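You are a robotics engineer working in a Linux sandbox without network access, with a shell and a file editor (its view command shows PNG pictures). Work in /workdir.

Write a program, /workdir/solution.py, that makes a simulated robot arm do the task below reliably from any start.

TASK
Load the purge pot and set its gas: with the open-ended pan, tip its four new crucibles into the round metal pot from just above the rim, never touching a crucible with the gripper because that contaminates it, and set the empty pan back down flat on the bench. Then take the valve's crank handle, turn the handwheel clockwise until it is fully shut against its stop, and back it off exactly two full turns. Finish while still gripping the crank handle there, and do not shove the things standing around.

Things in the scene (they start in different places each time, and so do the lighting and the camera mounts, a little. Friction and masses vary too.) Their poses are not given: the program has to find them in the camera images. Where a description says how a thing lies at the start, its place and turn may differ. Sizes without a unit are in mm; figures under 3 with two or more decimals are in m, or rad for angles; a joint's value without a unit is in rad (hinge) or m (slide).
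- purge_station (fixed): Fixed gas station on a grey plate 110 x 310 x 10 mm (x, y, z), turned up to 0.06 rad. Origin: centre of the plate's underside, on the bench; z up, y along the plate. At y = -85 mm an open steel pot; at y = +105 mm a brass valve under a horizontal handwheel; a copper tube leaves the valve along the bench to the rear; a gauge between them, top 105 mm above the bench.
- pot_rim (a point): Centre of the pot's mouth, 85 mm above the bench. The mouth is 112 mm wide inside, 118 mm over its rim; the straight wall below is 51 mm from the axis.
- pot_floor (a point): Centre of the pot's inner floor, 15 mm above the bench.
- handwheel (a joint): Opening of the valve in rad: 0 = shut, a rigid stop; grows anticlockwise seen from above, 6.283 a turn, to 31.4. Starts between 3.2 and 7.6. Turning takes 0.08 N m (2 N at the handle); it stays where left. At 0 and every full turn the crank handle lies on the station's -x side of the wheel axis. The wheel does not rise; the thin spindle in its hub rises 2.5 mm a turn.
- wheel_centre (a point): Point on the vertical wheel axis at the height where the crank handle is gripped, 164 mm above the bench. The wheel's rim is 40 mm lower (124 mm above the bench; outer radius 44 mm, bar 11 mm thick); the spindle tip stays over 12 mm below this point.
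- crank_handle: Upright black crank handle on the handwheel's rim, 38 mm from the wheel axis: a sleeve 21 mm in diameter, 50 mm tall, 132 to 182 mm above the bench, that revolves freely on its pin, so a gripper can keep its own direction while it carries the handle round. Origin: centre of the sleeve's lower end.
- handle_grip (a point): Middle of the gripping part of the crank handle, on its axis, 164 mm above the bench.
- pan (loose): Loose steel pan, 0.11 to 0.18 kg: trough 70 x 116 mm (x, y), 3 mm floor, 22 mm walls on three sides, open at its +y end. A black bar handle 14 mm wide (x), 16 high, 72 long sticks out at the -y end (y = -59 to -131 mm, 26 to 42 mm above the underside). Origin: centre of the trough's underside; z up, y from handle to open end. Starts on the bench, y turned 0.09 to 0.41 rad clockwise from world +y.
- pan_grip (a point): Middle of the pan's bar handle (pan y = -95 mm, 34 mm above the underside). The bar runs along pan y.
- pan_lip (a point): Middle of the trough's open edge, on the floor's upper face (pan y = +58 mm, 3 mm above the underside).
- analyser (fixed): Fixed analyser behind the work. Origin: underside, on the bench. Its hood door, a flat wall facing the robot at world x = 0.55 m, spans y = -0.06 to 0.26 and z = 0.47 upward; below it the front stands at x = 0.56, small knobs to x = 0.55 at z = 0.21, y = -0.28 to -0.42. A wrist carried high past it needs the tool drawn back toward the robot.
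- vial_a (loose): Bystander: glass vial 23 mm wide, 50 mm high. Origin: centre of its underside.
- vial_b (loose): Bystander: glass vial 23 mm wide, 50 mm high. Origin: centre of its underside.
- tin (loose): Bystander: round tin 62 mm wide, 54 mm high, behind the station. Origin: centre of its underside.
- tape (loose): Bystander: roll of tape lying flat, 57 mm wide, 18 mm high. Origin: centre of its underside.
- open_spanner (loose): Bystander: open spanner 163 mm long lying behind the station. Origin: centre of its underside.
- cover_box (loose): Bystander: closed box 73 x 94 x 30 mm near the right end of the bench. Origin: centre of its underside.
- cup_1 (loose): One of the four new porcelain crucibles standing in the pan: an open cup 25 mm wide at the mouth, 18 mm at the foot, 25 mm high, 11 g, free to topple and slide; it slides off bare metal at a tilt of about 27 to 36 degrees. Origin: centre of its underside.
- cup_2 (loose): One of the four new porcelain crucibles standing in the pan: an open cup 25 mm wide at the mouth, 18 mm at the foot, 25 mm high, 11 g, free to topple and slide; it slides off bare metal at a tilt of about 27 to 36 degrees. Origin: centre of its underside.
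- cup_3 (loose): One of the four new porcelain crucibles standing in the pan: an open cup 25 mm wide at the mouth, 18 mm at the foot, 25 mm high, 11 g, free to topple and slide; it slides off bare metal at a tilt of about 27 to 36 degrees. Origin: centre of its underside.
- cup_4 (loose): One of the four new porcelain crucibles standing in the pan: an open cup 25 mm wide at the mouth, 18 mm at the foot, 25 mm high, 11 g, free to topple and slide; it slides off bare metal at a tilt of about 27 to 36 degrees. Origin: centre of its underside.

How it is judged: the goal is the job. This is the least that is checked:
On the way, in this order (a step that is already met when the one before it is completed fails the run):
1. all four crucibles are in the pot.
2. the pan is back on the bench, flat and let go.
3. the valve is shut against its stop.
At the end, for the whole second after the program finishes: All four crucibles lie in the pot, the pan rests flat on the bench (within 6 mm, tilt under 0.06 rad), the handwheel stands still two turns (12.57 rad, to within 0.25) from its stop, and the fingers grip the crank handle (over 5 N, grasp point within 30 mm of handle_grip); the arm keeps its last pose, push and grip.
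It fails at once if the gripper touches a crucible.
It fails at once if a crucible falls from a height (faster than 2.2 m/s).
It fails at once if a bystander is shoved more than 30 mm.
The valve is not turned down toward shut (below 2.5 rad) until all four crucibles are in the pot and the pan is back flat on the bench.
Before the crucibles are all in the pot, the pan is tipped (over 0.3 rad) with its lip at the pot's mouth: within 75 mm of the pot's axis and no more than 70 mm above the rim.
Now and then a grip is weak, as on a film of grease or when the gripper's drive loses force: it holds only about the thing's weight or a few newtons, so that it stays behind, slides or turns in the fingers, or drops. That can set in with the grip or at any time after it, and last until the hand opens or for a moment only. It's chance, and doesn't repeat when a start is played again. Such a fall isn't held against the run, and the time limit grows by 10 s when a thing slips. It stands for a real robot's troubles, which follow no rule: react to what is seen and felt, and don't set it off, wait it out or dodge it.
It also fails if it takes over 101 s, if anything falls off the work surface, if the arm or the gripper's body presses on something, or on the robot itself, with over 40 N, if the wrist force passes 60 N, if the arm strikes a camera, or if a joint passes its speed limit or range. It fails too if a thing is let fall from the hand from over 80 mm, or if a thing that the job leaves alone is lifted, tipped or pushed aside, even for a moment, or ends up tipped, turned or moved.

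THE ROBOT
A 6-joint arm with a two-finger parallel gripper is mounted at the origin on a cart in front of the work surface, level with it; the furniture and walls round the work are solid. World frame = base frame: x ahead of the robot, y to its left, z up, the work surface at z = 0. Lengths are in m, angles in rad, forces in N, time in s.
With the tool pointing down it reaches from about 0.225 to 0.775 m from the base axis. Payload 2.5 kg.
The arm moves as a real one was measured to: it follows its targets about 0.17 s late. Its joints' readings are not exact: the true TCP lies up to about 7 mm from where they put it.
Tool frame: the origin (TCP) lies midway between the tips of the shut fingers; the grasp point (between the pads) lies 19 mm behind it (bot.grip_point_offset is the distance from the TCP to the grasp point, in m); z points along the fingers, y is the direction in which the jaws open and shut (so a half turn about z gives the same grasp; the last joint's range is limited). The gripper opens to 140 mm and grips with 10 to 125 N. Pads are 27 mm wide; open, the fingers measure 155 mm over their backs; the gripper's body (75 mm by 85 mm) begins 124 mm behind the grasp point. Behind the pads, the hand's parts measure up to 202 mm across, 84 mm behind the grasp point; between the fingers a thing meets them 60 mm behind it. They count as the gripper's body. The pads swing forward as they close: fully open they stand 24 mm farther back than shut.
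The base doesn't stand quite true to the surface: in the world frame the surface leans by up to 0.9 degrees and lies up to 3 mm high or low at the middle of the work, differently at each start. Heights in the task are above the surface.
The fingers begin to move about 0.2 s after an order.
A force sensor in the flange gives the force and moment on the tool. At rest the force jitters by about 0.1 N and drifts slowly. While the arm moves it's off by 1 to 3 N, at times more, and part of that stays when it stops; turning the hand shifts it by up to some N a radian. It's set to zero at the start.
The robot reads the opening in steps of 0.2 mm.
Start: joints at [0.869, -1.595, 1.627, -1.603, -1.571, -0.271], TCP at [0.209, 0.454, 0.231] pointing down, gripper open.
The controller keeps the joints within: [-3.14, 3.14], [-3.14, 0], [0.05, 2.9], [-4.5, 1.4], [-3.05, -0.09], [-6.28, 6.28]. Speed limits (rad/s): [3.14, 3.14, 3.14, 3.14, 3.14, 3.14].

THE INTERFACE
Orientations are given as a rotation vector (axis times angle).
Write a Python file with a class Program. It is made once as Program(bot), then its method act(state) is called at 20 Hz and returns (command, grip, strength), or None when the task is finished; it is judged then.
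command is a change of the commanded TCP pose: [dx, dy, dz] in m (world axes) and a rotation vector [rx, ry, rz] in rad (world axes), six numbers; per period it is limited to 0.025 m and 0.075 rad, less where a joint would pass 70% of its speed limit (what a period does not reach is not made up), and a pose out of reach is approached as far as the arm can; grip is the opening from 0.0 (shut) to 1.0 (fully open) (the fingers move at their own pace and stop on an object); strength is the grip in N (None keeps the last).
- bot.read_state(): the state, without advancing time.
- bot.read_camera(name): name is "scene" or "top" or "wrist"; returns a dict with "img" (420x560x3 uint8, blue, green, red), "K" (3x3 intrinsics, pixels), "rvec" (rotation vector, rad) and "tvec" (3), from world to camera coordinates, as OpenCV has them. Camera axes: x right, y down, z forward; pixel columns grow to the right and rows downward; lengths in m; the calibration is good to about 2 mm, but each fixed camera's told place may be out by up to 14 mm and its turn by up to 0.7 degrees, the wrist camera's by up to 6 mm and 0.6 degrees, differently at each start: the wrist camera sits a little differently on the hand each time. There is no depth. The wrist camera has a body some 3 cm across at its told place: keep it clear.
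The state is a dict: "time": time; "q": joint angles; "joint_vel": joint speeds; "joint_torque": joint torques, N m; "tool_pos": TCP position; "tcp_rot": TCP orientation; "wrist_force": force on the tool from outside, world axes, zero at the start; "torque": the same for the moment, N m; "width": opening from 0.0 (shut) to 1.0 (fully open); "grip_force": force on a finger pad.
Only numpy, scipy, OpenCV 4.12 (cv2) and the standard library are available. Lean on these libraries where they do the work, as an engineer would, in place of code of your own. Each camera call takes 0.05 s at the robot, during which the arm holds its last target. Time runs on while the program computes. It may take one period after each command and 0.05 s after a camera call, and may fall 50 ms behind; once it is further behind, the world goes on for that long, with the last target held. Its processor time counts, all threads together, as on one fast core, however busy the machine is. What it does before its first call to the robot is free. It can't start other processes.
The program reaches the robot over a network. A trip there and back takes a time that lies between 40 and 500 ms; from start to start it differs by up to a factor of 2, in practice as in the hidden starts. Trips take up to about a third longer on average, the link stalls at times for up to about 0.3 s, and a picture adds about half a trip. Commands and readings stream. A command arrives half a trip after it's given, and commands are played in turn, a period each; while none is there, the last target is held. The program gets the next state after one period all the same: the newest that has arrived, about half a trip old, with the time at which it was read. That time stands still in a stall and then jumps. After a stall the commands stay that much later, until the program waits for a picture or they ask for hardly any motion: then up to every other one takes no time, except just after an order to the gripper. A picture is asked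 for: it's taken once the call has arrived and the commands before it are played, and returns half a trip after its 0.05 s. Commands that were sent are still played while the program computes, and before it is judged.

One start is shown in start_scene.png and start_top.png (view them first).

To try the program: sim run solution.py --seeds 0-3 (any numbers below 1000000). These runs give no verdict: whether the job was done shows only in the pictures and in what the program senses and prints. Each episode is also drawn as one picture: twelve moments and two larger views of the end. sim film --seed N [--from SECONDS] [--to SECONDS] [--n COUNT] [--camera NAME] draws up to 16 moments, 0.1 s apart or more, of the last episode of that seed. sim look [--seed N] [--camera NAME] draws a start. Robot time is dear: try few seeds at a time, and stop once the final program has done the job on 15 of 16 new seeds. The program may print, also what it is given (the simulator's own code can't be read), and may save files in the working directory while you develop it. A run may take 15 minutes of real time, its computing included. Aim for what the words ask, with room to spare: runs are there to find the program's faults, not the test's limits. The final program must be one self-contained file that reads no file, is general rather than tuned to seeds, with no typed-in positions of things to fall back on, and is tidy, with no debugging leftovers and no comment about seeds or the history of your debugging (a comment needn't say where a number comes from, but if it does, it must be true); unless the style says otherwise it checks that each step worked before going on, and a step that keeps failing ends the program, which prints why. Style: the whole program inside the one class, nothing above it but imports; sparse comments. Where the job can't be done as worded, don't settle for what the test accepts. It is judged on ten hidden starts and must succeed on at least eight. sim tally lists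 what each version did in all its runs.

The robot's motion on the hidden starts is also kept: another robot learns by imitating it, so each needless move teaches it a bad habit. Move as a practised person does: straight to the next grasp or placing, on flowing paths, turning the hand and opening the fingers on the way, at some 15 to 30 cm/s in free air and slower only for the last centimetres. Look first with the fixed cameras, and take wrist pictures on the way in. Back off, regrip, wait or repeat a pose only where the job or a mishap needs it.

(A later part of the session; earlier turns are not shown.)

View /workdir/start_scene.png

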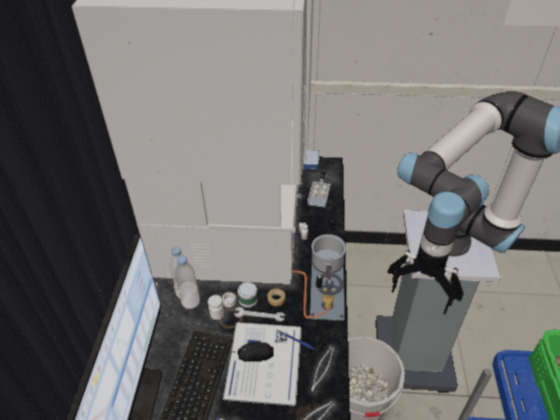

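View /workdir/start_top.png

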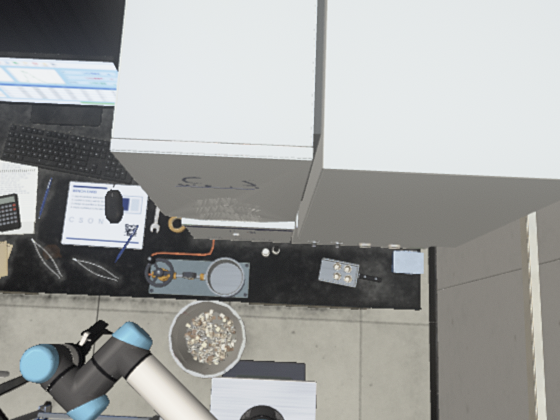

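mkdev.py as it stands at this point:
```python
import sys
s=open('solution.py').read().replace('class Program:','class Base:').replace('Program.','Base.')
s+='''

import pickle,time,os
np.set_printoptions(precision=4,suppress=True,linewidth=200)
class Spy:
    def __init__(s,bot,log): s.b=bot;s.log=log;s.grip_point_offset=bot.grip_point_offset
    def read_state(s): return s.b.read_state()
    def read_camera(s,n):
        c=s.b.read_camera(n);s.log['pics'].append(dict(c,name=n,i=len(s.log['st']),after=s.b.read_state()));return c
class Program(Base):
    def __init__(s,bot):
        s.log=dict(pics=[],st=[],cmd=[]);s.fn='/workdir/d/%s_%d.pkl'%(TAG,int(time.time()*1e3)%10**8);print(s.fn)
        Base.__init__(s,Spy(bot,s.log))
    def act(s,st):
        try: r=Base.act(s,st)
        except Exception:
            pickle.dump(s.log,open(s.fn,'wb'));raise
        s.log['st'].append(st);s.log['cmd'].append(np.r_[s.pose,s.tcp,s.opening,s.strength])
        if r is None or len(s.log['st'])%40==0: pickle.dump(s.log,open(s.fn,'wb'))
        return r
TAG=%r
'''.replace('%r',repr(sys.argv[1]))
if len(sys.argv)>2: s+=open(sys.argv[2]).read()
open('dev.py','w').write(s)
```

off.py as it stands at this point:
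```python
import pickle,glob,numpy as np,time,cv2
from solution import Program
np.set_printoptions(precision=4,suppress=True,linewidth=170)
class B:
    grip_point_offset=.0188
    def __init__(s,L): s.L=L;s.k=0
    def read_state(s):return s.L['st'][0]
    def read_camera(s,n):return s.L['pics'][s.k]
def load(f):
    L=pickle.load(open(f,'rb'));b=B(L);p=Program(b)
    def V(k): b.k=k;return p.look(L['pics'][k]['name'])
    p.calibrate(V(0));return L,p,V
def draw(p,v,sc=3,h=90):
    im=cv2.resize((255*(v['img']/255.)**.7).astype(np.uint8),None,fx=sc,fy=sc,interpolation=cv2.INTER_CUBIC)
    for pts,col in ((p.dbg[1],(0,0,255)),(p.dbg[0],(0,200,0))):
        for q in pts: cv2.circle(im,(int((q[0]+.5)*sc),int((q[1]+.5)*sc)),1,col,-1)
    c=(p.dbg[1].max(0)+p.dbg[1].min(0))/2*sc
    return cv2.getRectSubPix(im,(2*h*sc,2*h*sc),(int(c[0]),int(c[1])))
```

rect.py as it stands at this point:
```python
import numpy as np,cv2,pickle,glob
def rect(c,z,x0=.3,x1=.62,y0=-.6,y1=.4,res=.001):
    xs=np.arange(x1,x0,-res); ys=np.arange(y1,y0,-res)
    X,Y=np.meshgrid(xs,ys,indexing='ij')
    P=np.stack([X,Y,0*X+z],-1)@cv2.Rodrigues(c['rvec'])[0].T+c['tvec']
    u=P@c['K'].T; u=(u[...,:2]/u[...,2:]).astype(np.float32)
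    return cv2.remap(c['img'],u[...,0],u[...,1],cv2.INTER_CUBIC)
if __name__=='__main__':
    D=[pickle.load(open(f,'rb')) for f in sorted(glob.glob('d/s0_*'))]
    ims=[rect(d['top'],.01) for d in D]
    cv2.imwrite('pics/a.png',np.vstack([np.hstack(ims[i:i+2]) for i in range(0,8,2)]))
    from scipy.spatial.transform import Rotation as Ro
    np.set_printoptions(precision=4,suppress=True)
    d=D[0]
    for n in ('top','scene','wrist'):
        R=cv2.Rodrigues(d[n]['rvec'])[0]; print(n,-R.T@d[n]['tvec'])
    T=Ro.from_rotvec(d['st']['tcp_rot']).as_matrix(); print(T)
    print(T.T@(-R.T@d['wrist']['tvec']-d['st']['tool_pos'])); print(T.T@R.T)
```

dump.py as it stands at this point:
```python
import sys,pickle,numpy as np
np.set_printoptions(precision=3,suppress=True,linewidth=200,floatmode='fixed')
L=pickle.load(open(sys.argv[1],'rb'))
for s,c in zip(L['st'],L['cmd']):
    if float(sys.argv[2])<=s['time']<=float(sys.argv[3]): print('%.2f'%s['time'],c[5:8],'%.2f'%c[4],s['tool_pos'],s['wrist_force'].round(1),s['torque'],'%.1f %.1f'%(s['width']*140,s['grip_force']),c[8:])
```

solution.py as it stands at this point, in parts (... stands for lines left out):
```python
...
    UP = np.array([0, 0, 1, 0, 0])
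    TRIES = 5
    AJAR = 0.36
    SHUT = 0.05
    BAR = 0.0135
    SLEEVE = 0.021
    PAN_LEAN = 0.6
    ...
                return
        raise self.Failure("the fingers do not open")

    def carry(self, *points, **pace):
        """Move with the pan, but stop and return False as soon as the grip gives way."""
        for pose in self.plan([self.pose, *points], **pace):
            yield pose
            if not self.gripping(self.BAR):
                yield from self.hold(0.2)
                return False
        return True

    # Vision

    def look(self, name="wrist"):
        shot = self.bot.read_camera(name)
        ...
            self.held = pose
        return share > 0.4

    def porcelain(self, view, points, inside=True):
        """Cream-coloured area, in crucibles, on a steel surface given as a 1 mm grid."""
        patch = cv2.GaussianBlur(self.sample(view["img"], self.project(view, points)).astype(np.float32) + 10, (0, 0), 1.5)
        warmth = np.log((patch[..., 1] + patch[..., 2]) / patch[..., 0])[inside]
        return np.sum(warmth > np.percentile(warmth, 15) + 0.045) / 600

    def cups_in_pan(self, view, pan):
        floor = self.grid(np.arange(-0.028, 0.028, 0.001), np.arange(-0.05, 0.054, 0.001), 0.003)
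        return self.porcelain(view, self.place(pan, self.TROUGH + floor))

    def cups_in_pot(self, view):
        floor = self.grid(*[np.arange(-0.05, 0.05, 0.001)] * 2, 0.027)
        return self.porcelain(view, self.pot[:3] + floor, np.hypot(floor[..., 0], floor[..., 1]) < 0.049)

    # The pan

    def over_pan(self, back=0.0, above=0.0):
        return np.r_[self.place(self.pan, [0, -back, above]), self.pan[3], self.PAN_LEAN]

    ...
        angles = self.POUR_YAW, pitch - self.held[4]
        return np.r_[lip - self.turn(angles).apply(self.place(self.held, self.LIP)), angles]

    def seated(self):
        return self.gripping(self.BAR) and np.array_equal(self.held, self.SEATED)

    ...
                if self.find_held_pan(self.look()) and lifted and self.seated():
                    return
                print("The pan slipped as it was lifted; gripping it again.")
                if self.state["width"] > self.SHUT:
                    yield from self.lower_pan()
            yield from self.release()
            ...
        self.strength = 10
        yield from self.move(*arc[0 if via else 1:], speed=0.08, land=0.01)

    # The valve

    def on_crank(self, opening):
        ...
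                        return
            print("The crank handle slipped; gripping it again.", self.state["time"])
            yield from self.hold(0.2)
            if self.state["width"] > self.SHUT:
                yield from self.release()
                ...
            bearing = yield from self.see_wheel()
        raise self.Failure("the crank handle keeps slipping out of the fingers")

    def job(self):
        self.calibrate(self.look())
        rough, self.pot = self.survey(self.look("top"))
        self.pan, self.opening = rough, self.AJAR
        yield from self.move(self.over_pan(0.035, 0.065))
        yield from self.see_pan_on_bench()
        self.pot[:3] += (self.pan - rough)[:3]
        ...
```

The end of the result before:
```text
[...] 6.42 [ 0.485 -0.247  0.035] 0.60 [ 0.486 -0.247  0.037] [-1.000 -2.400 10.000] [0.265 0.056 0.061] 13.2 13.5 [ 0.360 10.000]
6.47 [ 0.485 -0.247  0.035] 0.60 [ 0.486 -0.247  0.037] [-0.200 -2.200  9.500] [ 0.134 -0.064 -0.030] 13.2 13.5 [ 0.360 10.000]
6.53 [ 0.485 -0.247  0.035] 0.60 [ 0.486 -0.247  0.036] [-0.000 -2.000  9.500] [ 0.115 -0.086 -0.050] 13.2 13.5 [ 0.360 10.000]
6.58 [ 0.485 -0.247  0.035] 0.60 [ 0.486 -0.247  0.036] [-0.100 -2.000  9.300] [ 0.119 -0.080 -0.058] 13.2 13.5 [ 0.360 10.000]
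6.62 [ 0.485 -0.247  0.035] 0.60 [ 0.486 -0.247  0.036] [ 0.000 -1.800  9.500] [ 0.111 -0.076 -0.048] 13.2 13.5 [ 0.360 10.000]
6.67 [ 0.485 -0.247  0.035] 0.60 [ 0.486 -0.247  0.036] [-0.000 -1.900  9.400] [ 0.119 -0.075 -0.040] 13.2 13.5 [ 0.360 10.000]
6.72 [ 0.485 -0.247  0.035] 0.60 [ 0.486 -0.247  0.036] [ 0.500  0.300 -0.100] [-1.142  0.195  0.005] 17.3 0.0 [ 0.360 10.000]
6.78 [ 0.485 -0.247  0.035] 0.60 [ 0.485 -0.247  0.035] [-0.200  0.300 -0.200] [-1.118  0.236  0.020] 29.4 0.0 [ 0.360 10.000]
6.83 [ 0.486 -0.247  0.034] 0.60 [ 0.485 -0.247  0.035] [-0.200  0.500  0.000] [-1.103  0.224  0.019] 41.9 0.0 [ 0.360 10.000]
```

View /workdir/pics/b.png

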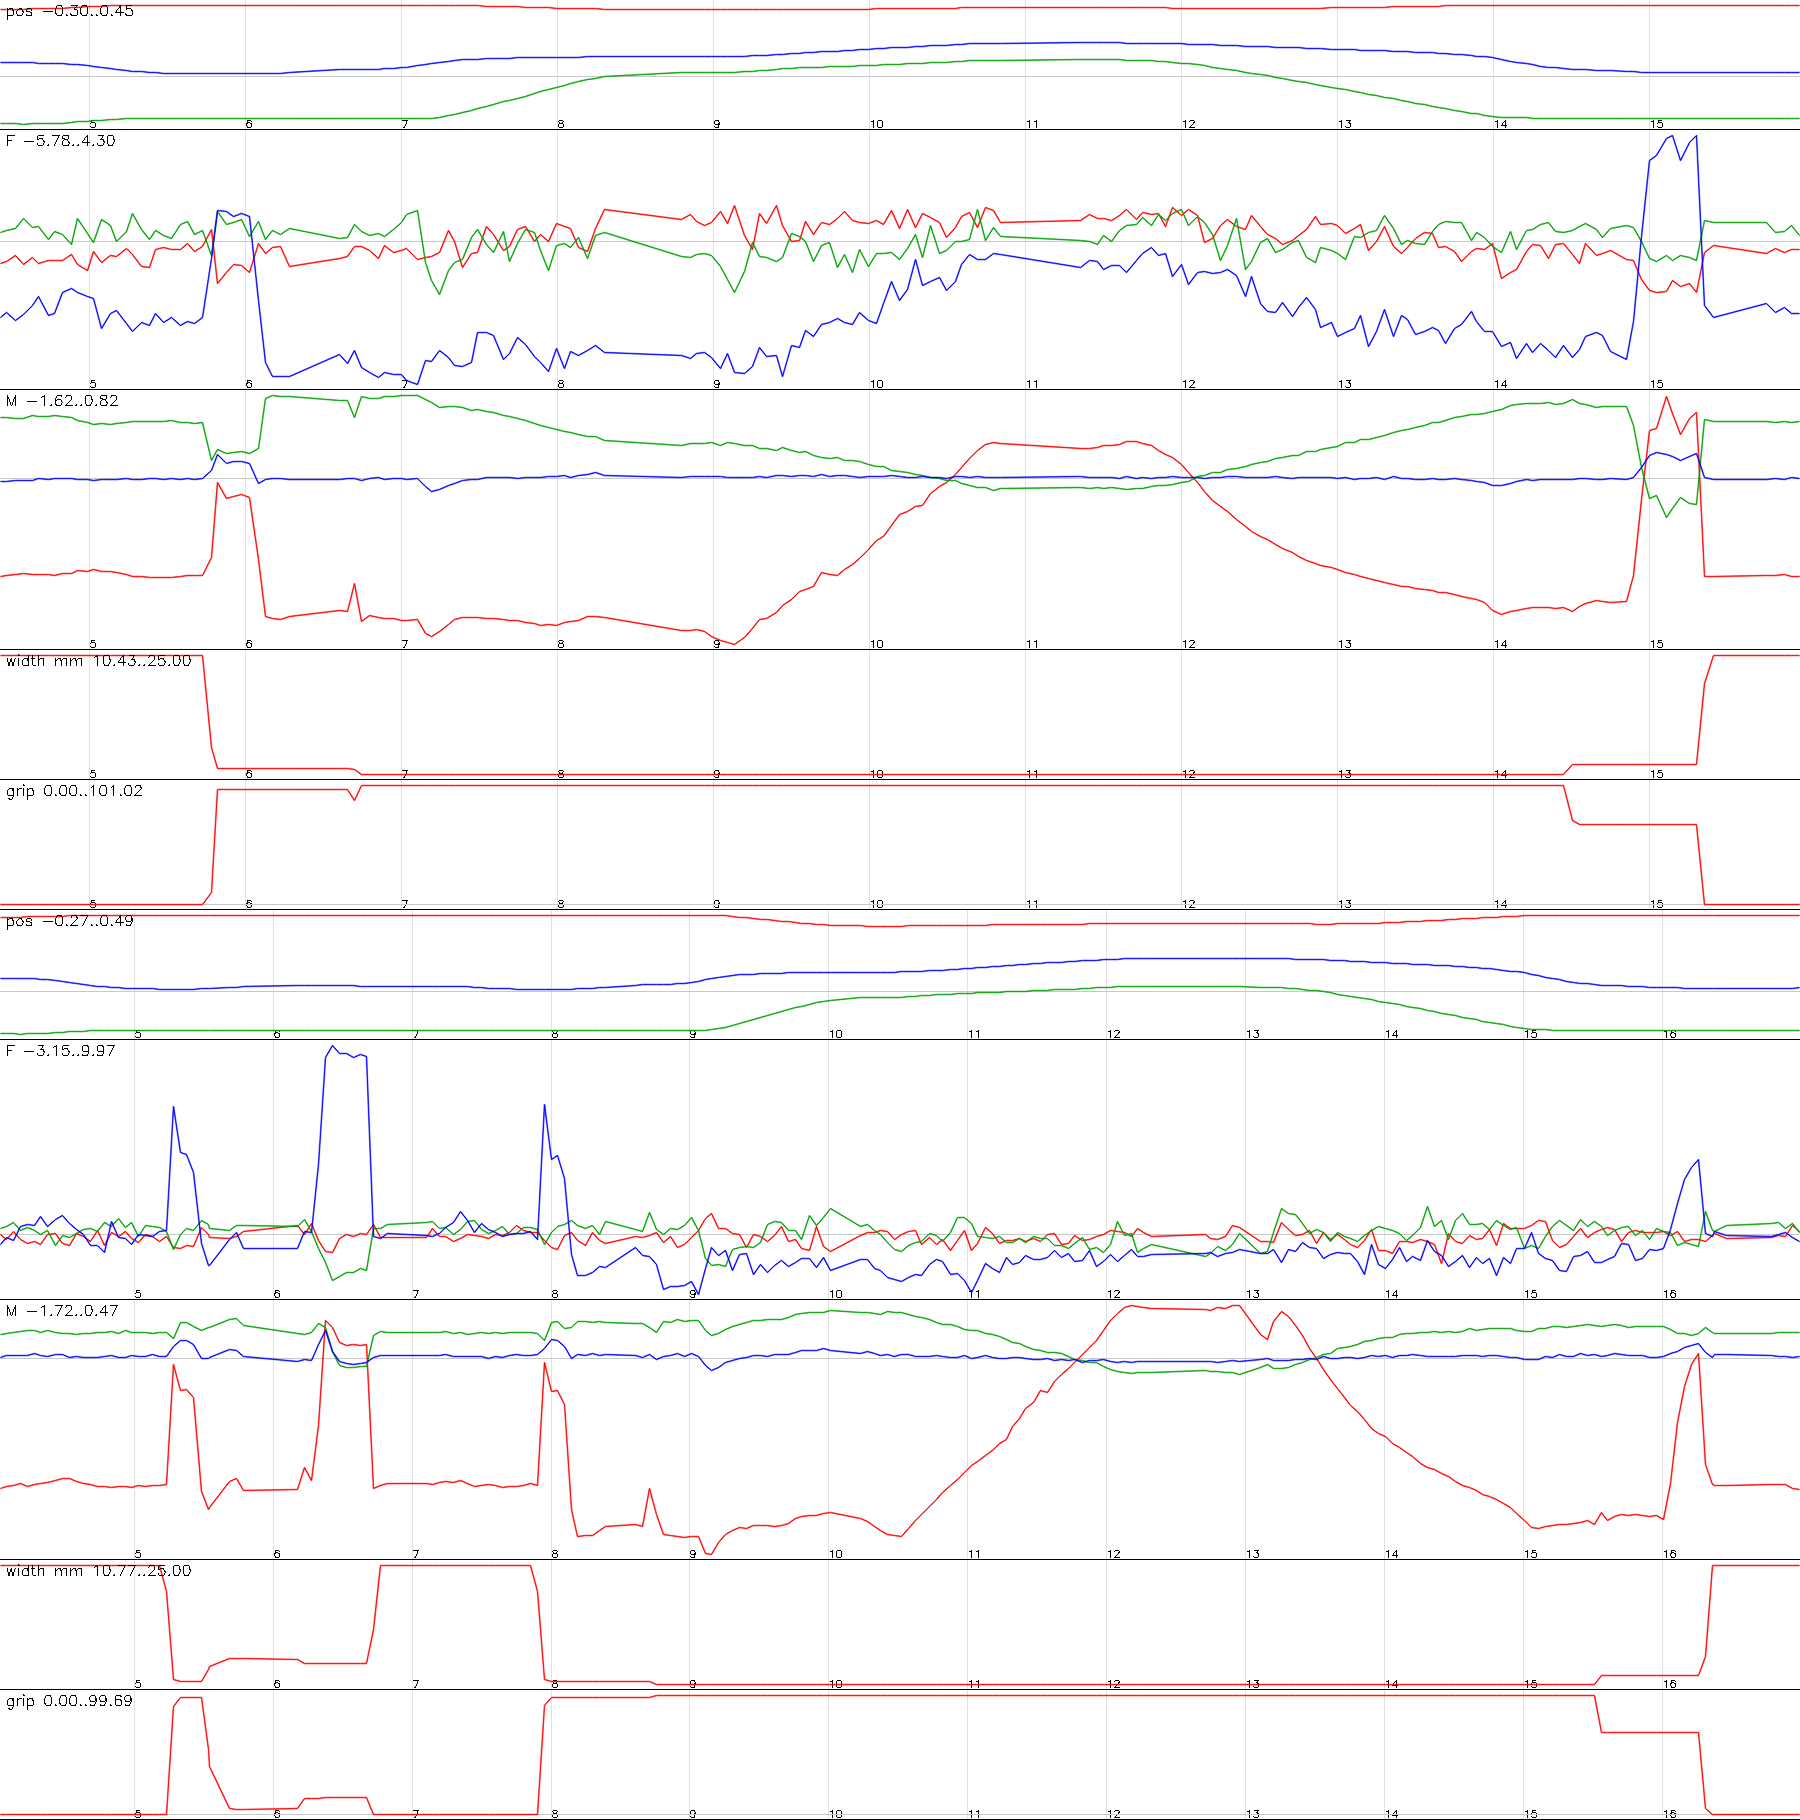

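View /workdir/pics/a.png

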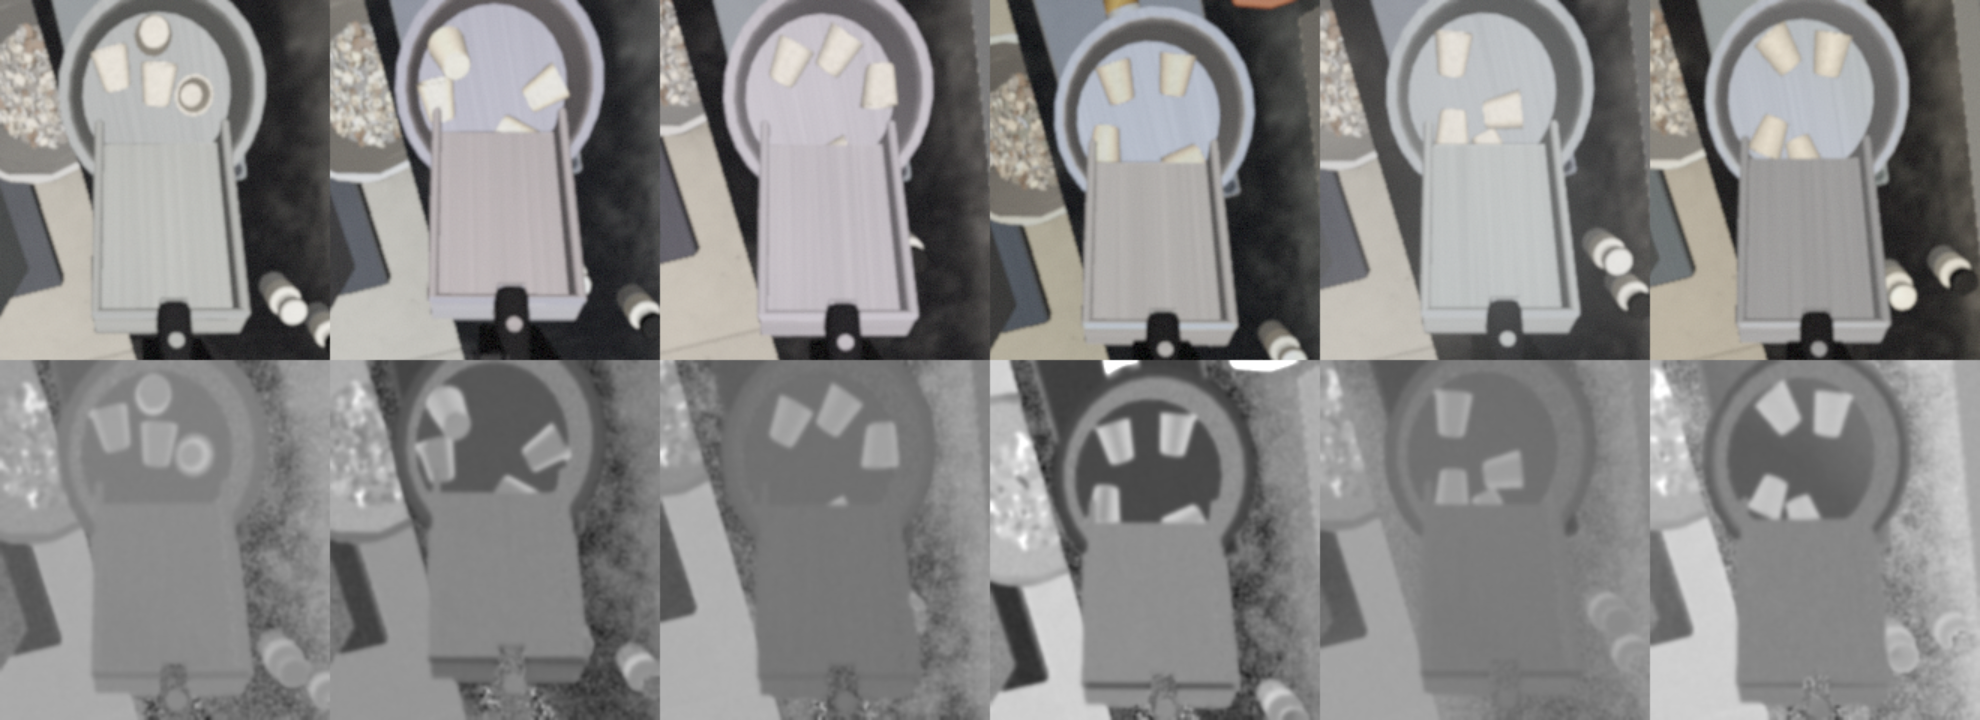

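```bash
cd /workdir; python3 - <<'E'
s=open('solution.py').read()
def sub(a,b,new):
    global s
    i=s.index(a);j=s.index(b,i) if b else len(s);s=s[:i]+new+s[j:]
sub('    def porcelain','    # The pan','''    def porcelain(self, view, points, inside=True):
        """Bright cream-coloured area, in crucibles, on a steel surface given as a 1 mm grid."""
        patch = cv2.GaussianBlur(self.sample(view["img"], self.project(view, points)).astype(np.float32) + 10, (0, 0), 1.5)
        blue, green, red = patch[inside].reshape(-1, 3).T
        warmth = np.log((green + red) / blue)
        return np.sum((warmth > np.percentile(warmth, 15) + 0.045) & (red > 0.7 * np.median(red))) / 600

    def cups_in_pan(self, view, pan):
        floor = self.grid(np.arange(-0.028, 0.028, 0.001), np.arange(-0.05, 0.054, 0.001), 0.003)
        return self.porcelain(view, self.place(pan, self.TROUGH + floor))

    def cups_in_pot(self, view):
        floor = self.grid(np.arange(-0.046, 0.046, 0.001), np.arange(-0.015, 0.046, 0.001), 0.027)
        inside = np.hypot(floor[..., 0], floor[..., 1]) < 0.046
        return self.porcelain(view, self.place(np.r_[self.pot[:3], self.POUR_YAW], floor), inside)

''')
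sub('    def seated','    # The valve','''    def sag(self):
        return max(-self.held[4] - self.PAN_LEAN, 0)

    def empty_handed(self):
        return self.state["width"] < 0.05

    def see_pan_on_bench(self, **doubt):
        """Locate the pan and return about how many crucibles it holds."""
        for _ in range(2):
            view = self.look()
            pan, share = self.find_pan(view, self.pan, **doubt)
            print("pan", pan, share, self.cups_in_pan(view, pan), self.state["time"])
            if share > 0.55 and abs(pan[4]) < 0.05:
                self.pan = np.r_[pan[:4], 0]
                return self.cups_in_pan(view, pan)
            yield from self.hold(0.3)
        raise self.Failure("the pan is not seen lying flat on the bench")

    def take_pan(self):
        for _ in range(self.TRIES):
            yield from self.move(self.over_pan(0, 0.6 * (self.pose[2] - self.pan[2])), self.over_pan(), speed=0.18, land=0.006)
            self.held = self.SEATED
            if (yield from self.close(100, self.BAR)):
                lifted = yield from self.carry(self.over_pan(0, 0.028))
                if self.find_held_pan(self.look()) and lifted and self.gripping(self.BAR) and self.held is self.SEATED:
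                    return
                print("The pan slipped as it was lifted; gripping it again.")
                if not self.empty_handed():
                    yield from self.move(*self.landing(), speed=0.08, land=0.006)
            yield from self.release()
            yield from self.see_pan_on_bench()
        raise self.Failure("the pan keeps slipping out of the fingers")

    def pour(self):
        """Carry the pan to the pot and tip it; gives up early if the pan has slipped too far."""
        path = [self.over_pan(0, 0.048), self.over_pan(0, 0.098)]
        for _ in range(self.TRIES):
            arrived = yield from self.carry(*path, self.over_pot(-0.045, 0.025, 0))
            view = self.look()
            if not self.find_held_pan(view) or self.sag() > 0.45:
                return
            if arrived:
                break
            if not self.gripping(self.BAR):
                return
            path = [np.r_[self.pose[:2], self.pan[2] + 0.11, self.pose[3], -self.held[4]]] * 2
        else:
            return
        pot, share = self.find_pot(view, self.pot)
        print("pot", pot, pot - self.pot, share, self.cups_in_pan(dict(view, **self.mount), self.held), self.state["time"])
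        if share < 0.4:
            raise self.Failure("the pot's rim was not found")
        self.pot = pot
        pitch = 0
        for tilt in (-0.8, -0.95, -1.05):
            yield from self.move(*[self.over_pot(-0.024, 0.013, p) for p in np.linspace(pitch, tilt, 6)[1:]], speed=0.13)
            yield from self.hold(0.3)
            view, pitch = self.look(), tilt
            self.poured = self.cups_in_pot(view) > 0.4
            if not self.find_held_pan(view):
                return
            left = self.cups_in_pan(dict(view, **self.mount), self.held)
            print("left", left, self.cups_in_pot(view), self.state["time"])
            if left < 0.3:
                return

    def landing(self):
        """Hand poses that lay the pan at its place; sag that the wrist cannot undo pivots out about the lip."""
        undone = min(self.sag(), 0.3) if self.gripping(self.BAR) else 0
        angles = self.pan[3], self.PAN_LEAN + undone
        pivot = self.place(self.pan, self.LIP) - self.turn(angles).apply(self.held[:3])
        return [np.r_[pivot - self.turn([self.pan[3], -a]).apply(self.LIP), angles]
                for a in np.arange(self.sag() - undone, 0, -0.2).tolist() + [0]]

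    def return_pan(self):
        """Set the pan down and let go; returns about how many crucibles it still holds."""
        for _ in range(self.TRIES):
            if self.empty_handed():
                break
            arc = self.landing()
            path = []
            if np.linalg.norm((arc[0] - self.pose)[:2]) > 0.015:
                low = self.pot[2] + self.RIM - self.place(self.pose, self.place(self.held, self.LIP))[2]
                path = [self.pose + (low + 0.02) * self.UP] * 2 if low > 0 else []
                path += [arc[0] + 0.11 * self.UP, arc[0] + 0.03 * self.UP]
            if (yield from self.carry(*path, *arc, land=0.006 + 0.03 * (len(arc) - 1))):
                yield from self.release()
                return (yield from self.see_pan_on_bench())
            print("The pan slipped on its way back.", self.state["time"])
            self.find_held_pan(self.look())
        print("The pan fell; looking for it.")
        self.pan = np.r_[self.pose[:2], self.pan[2], self.pose[3], 0]
        self.opening = self.AJAR
        yield from self.move(self.over_pan(0.08, 0.17))
        return (yield from self.see_pan_on_bench(reach=0.13, swing=0.8))

    def load_pot(self):
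        rough, self.pot = self.survey(self.look("top"))
        self.pan, self.opening, self.poured = rough, self.AJAR, False
        yield from self.move(self.over_pan(0.035, 0.065))
        cups = yield from self.see_pan_on_bench()
        self.pot[:3] += (self.pan - rough)[:3]
        for _ in range(self.TRIES):
            if not self.poured and cups < 3:
                raise self.Failure("crucibles are missing from the pan and may not be picked up")
            yield from self.take_pan()
            yield from self.pour()
            cups = yield from self.return_pan()
            if self.poured and cups < 0.4:
                return
        raise self.Failure("crucibles stay in the pan")

''')
sub('    def carry','    # Vision','''    def carry(self, *points, **pace):
        """Move with the pan, but stop and return False as soon as the grip gives way."""
        firm = self.gripping(self.BAR)
        for pose in self.plan([self.pose, *points], **pace):
            yield pose
            if self.empty_handed() or firm and not self.gripping(self.BAR):
                yield from self.hold(0.2)
                return False
        return True

''')
sub('    def job',None,'''    def job(self):
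        self.calibrate(self.look())
        yield from self.load_pot()
        yield from self.set_gas()
''')
s=s.replace('    SHUT = 0.05\n','').replace('if self.state["width"] > self.SHUT:','if not self.empty_handed():')
open('solution.py','w').write(s)
E
cat > inj.py <<'E'
import fcntl
PLAN=eval(open('/workdir/plan.txt').read())
_P=Program
class Program(_P):
    def __init__(s,bot):
        _P.__init__(s,bot)
        with open('/workdir/cnt.txt','r+') as f:
            fcntl.flock(f,fcntl.LOCK_EX);k=int(f.read());f.seek(0);f.write(str(k+1));f.truncate()
        s.inj=PLAN[k];s.n=None;s.done=False;print('INJECT',s.inj)
    def phase(s):
        g=s.steps;o=[]
        while g is not None and hasattr(g,'gi_code'): o.append(g.gi_code.co_name);g=g.gi_yieldfrom
        return o
    def act(s,st):
        r=_P.act(s,st)
        if r is None: return r
        ph,delay,dur,w=s.inj
        if s.n is None and ph in s.phase(): s.n=0
        if s.n is not None and not s.done:
            s.n+=1;t=s.n*.05-delay
            if t>dur or (t>0 and r[1]>.2): s.done=True
            elif t>0:
                if t<.051: print('inject at',st['time'])
                if w>0 and st['grip_force']<.2 and t>.5: s.z=getattr(s,'z',0)+1
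                else: s.z=0 if getattr(s,'z',0)<4 else 9
                return (r[0],w/140 if s.z<4 else 0,r[2])
        if ph!='crank' and 'set_gas' in s.phase(): pickle.dump(s.log,open(s.fn,'wb'));return None
        return r
E
echo "[('pour',2.6,99,13.8),('return_pan',0.9,99,13.8),('pour',3.2,0.15,14.5),('crank',1.0,0.6,23)]" > plan.txt; echo 0 > cnt.txt; python3 mkdev.py i1 inj.py; sim run dev.py --seeds 11-14
```

```text
seed 11: ran (28.14 s, 0.09 s of it while the program computed)
  peaks (forces smoothed over 0.04 s; joint_speed as a share of its limit): {'wrist_N': 25.61, 'joint_speed': 0.59}
  printed:
    /workdir/d/i1_20394667.pkl
    INJECT ('crank', 1.0, 0.6, 23)
    survey 0.9152757525444031 0.8026005625724792
    pan [ 0.4222 -0.2831  0.0289 -0.2842  0.0032] 0.9302325581395349 3.9966666666666666 3.8833
    held [ 0.0007  0.0009 -0.0025  0.0007 -0.5949] 0.8953488372093024 0.0025193839698780577
    held [ 0.0012  0.0006 -0.0041 -0.0009 -0.5988] 0.7325581395348837 0.004195850432548384
    pot [ 0.4498  0.164  -0.0048 -0.05   -0.    ] [ 0.0003  0.0051  0.0014 -0.     -0.    ] 0.6833333333333333 4.685 7.7833
    held [ 0.0015 -0.0001 -0.0063 -0.0042 -0.607 ] 0.6976744186046512 0.007323670785033381
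    left 0.0 1.5683333333333334 10.1667
    pan [ 0.4236 -0.2813  0.0276 -0.2869  0.0064] 0.9069767441860465 0.0 13.2417
    wheel [ 0.4615  0.3571 -0.0072  0.      0.    ] [ 0.0022  0.0033 -0.0024  0.      0.    ] 0.7333333333333333 16.825
    crank 1.0 0.038542256910205186 4.912135
    valve 3.8680981510258707 3.0810643105776383
    inject at 19.75
    The crank handle slipped; gripping it again. 20.0833
    crank 1.0 0.04058211893552248 2.8182628
    valve 0.05916329089988137 3.0810643105776383
    stop -0.023865928717118123 22.175
    end -0.022670608993491825 [ 0.461   0.3577 -0.0072  0.      0.    ] 26.725
seed 12: ran (15.53 s, 0.09 s of it while the program computed)
  peaks (forces smoothed over 0.04 s; joint_speed as a share of its limit): {'wrist_N': 28.91, 'joint_speed': 0.37}
  printed:
    /workdir/d/i1_20394605.pkl
    INJECT ('pour', 2.6, 99, 13.8)
    survey 0.9061046242713928 0.821700930595398
    pan [ 0.488  -0.1597  0.0328 -0.2129  0.0036] 0.9418604651162791 3.39 3.4417
    held [ 0.0005 -0.0009 -0.0028  0.0005 -0.6241] 0.8837209302325582 0.006432621587149019
    The pan slipped as it was lifted; gripping it again.
    pan [ 0.4895 -0.1589  0.0322 -0.2123  0.0045] 0.9069767441860465 3.683333333333333 6.6917
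    held [ 0.0007 -0.0001 -0.0007  0.0012 -0.5944] 0.9069767441860465 0.0008133036414482425
    held [ 0.001  -0.0004 -0.0017  0.0005 -0.5917] 0.6744186046511628 0.001398472591400641
    pot [ 0.4569  0.1087 -0.0013 -0.05   -0.    ] [ 0.0004  0.0008  0.0009 -0.     -0.    ] 0.6666666666666666 3.6766666666666667 9.25
    inject at 10.9333
    held [ 0.0014 -0.0009 -0.0038  0.0018 -0.6143] 0.7093023255813954 0.006004467714532441
    left 0.0 2.46 11.5333
    pan [ 0.4905 -0.1587  0.0323 -0.2122  0.0043] 0.9069767441860465 0.0 14.0
seed 13: stopped at 3.82 s: the arm or the gripper's body pressed on something with over 40 N (gripper body on analyser_c11) (3.82 s, 0.08 s of it while the program computed)
  peaks (forces smoothed over 0.04 s; joint_speed as a share of its limit): {'wrist_N': 43.98, 'joint_speed': 0.39}
  printed:
    /workdir/d/i1_20394658.pkl
    INJECT ('pour', 3.2, 0.15, 14.5)
    survey 0.865021288394928 0.7786602973937988
seed 14: stopped at 4.09 s: the arm or the gripper's body pressed on something with over 40 N (gripper body on analyser_c10) (4.09 s, 0.1 s of it while the program computed)
  peaks (forces smoothed over 0.04 s; joint_speed as a share of its limit): {'wrist_N': 45.9, 'joint_speed': 0.38}
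  printed:
    /workdir/d/i1_20394621.pkl
    INJECT ('return_pan', 0.9, 99, 13.8)
    survey 0.6327869296073914 0.8010017275810242
seed 11 drawn, picture: /workdir/pics/film_27_11.png
seed 12 drawn, picture: /workdir/pics/film_27_12.png
seed 13 drawn, picture: /workdir/pics/film_27_13.png
seed 14 drawn, picture: /workdir/pics/film_27_14.png
4 run
```

View /workdir/pics/film_27_13.png

View /workdir/pics/film_27_14.png

```bash
cd /workdir; python3 - <<'E'
from off import *
from rect import rect
ims=[]
for f in ('d/i1_20394658.pkl','d/i1_20394621.pkl'):
    L,p,V=load(f);print(p.survey(V(1)),L['st'][-1]['time']);ims.append(rect(L['pics'][1],.01,x1=.66))
cv2.imwrite('pics/a.png',cv2.resize(np.vstack(ims),None,fx=1.6,fy=1.6))
E
python3 dump.py d/i1_20394605.pkl 4.9 6.0
```

View /workdir/pics/a.png

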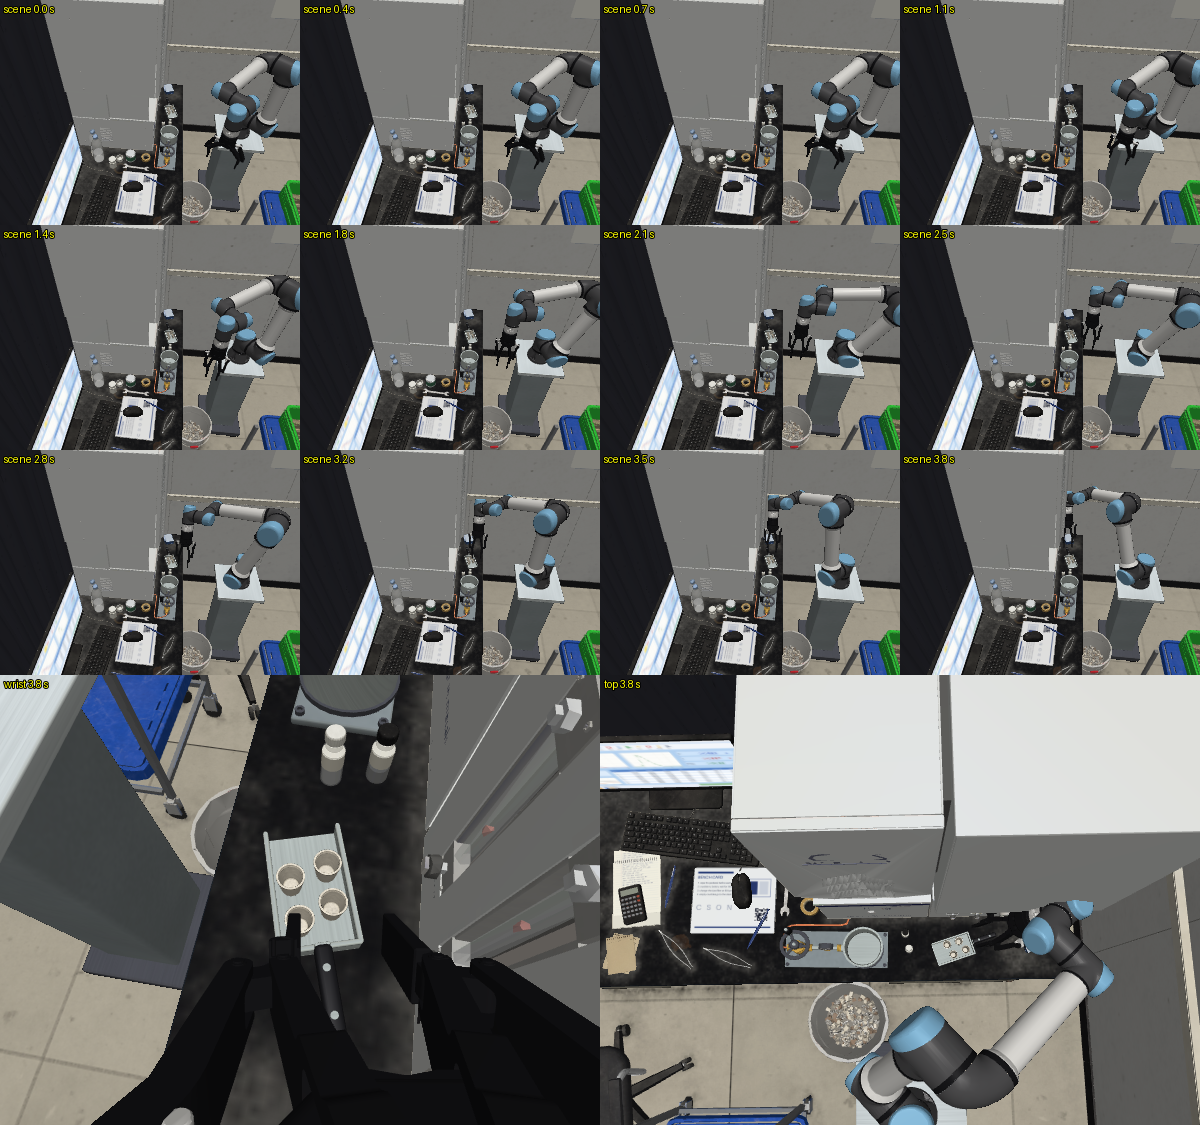

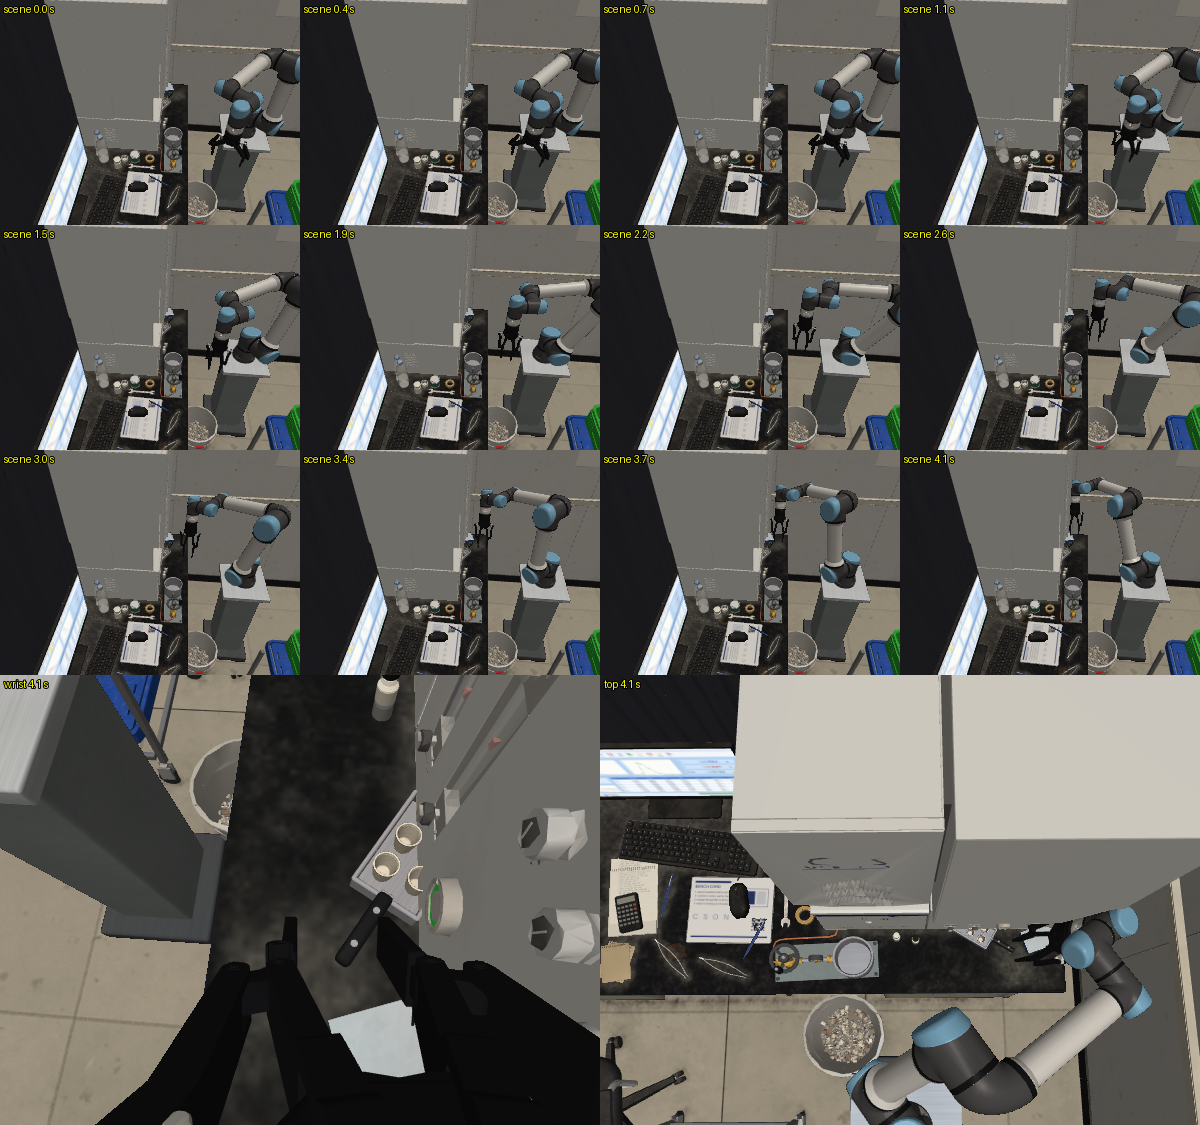

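```text
survey 0.865021288394928 0.7786602973937988
(array([ 0.5139, -0.2146,  0.035 ,  0.2   ,  0.    ]), array([ 0.5005,  0.1408,  0.    , -0.025 ,  0.    ])) 2.475
survey 0.6327869296073914 0.8010017275810242
(array([ 0.5575, -0.4751,  0.035 ,  0.2   ,  0.    ]), array([0.474 , 0.1614, 0.    , 0.05  , 0.    ])) 2.4583
4.91 [ 0.490 -0.149  0.017] 0.60 [ 0.490 -0.149  0.018] [-0.300 -0.100 -0.200] [-1.111  0.229 -0.017] 38.5 0.0 [  0.000 100.000]
4.96 [ 0.490 -0.149  0.017] 0.60 [ 0.490 -0.149  0.017] [-0.000  0.300  0.000] [-1.100  0.229 -0.024] 26.0 0.0 [  0.000 100.000]
5.02 [ 0.490 -0.149  0.018] 0.60 [ 0.490 -0.149  0.017] [-2.300 -0.300  5.300] [-0.032  0.292  0.274] 12.3 51.8 [  0.000 100.000]
5.07 [ 0.490 -0.149  0.020] 0.60 [ 0.490 -0.149  0.018] [-1.700  0.100  4.900] [-0.103  0.219  0.260] 10.9 97.6 [  0.000 100.000]
5.12 [ 0.490 -0.149  0.024] 0.60 [ 0.490 -0.149  0.018] [-1.600 -0.100  4.900] [-0.136  0.209  0.237] 10.9 97.7 [  0.000 100.000]
5.17 [ 0.490 -0.149  0.028] 0.60 [ 0.490 -0.149  0.018] [-1.500  0.400  4.500] [-0.183  0.156  0.210] 10.9 97.6 [  0.000 100.000]
5.21 [ 0.490 -0.149  0.034] 0.60 [ 0.490 -0.149  0.018] [ 0.200 -0.400  2.100] [-0.741 -0.138 -0.125] 10.9 98.1 [  0.000 100.000]
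5.27 [ 0.490 -0.149  0.039] 0.60 [ 0.490 -0.149  0.018] [ 0.300  0.600 -1.000] [-1.232  0.171 -0.047] 10.9 97.1 [  0.000 100.000]
5.32 [ 0.490 -0.149  0.039] 0.60 [ 0.490 -0.149  0.020] [-0.400  0.600 -2.300] [-1.341  0.243 -0.025] 12.8 35.7 [  0.000 100.000]
5.37 [ 0.490 -0.149  0.039] 0.60 [ 0.490 -0.149  0.023] [-0.200  0.500 -2.600] [-1.328  0.247 -0.015] 13.0 30.7 [  0.000 100.000]
5.42 [ 0.490 -0.149  0.039] 0.60 [ 0.490 -0.149  0.026] [-0.600  0.800 -2.800] [-1.543  0.312 -0.030] 10.8 100.3 [  0.000 100.000]
5.47 [ 0.490 -0.149  0.039] 0.60 [ 0.490 -0.149  0.031] [-0.500  0.100 -1.800] [-1.514  0.302 -0.016] 10.8 100.4 [  0.000 100.000]
5.51 [ 0.490 -0.149  0.038] 0.60 [ 0.490 -0.149  0.034] [-0.100  0.200 -1.500] [-1.493  0.280 -0.039] 10.8 100.4 [  0.000 100.000]
5.73 [ 0.490 -0.149  0.037] 0.60 [ 0.490 -0.149  0.039] [-0.000  0.300 -2.700] [-1.566  0.312 -0.036] 10.8 100.4 [  0.000 100.000]
5.78 [ 0.490 -0.149  0.033] 0.60 [ 0.490 -0.149  0.039] [ 0.000  0.400 -2.300] [-1.560  0.300 -0.035] 10.8 100.4 [  0.000 100.000]
5.84 [ 0.490 -0.149  0.030] 0.60 [ 0.490 -0.149  0.039] [-0.100  0.300 -2.400] [-1.555  0.299 -0.025] 10.8 100.4 [  0.000 100.000]
5.89 [ 0.490 -0.149  0.026] 0.60 [ 0.490 -0.149  0.039] [-0.100 -0.100 -2.300] [-1.537  0.294 -0.026] 10.8 100.4 [  0.000 100.000]
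5.93 [ 0.490 -0.149  0.023] 0.60 [ 0.490 -0.149  0.038] [ 0.100  0.400 -1.800] [-1.523  0.310 -0.036] 10.8 100.4 [  0.000 100.000]
5.98 [ 0.490 -0.149  0.022] 0.60 [ 0.490 -0.149  0.037] [-0.100  0.300 -1.700] [-1.526  0.330 -0.023] 10.8 100.4 [  0.000 100.000]
```

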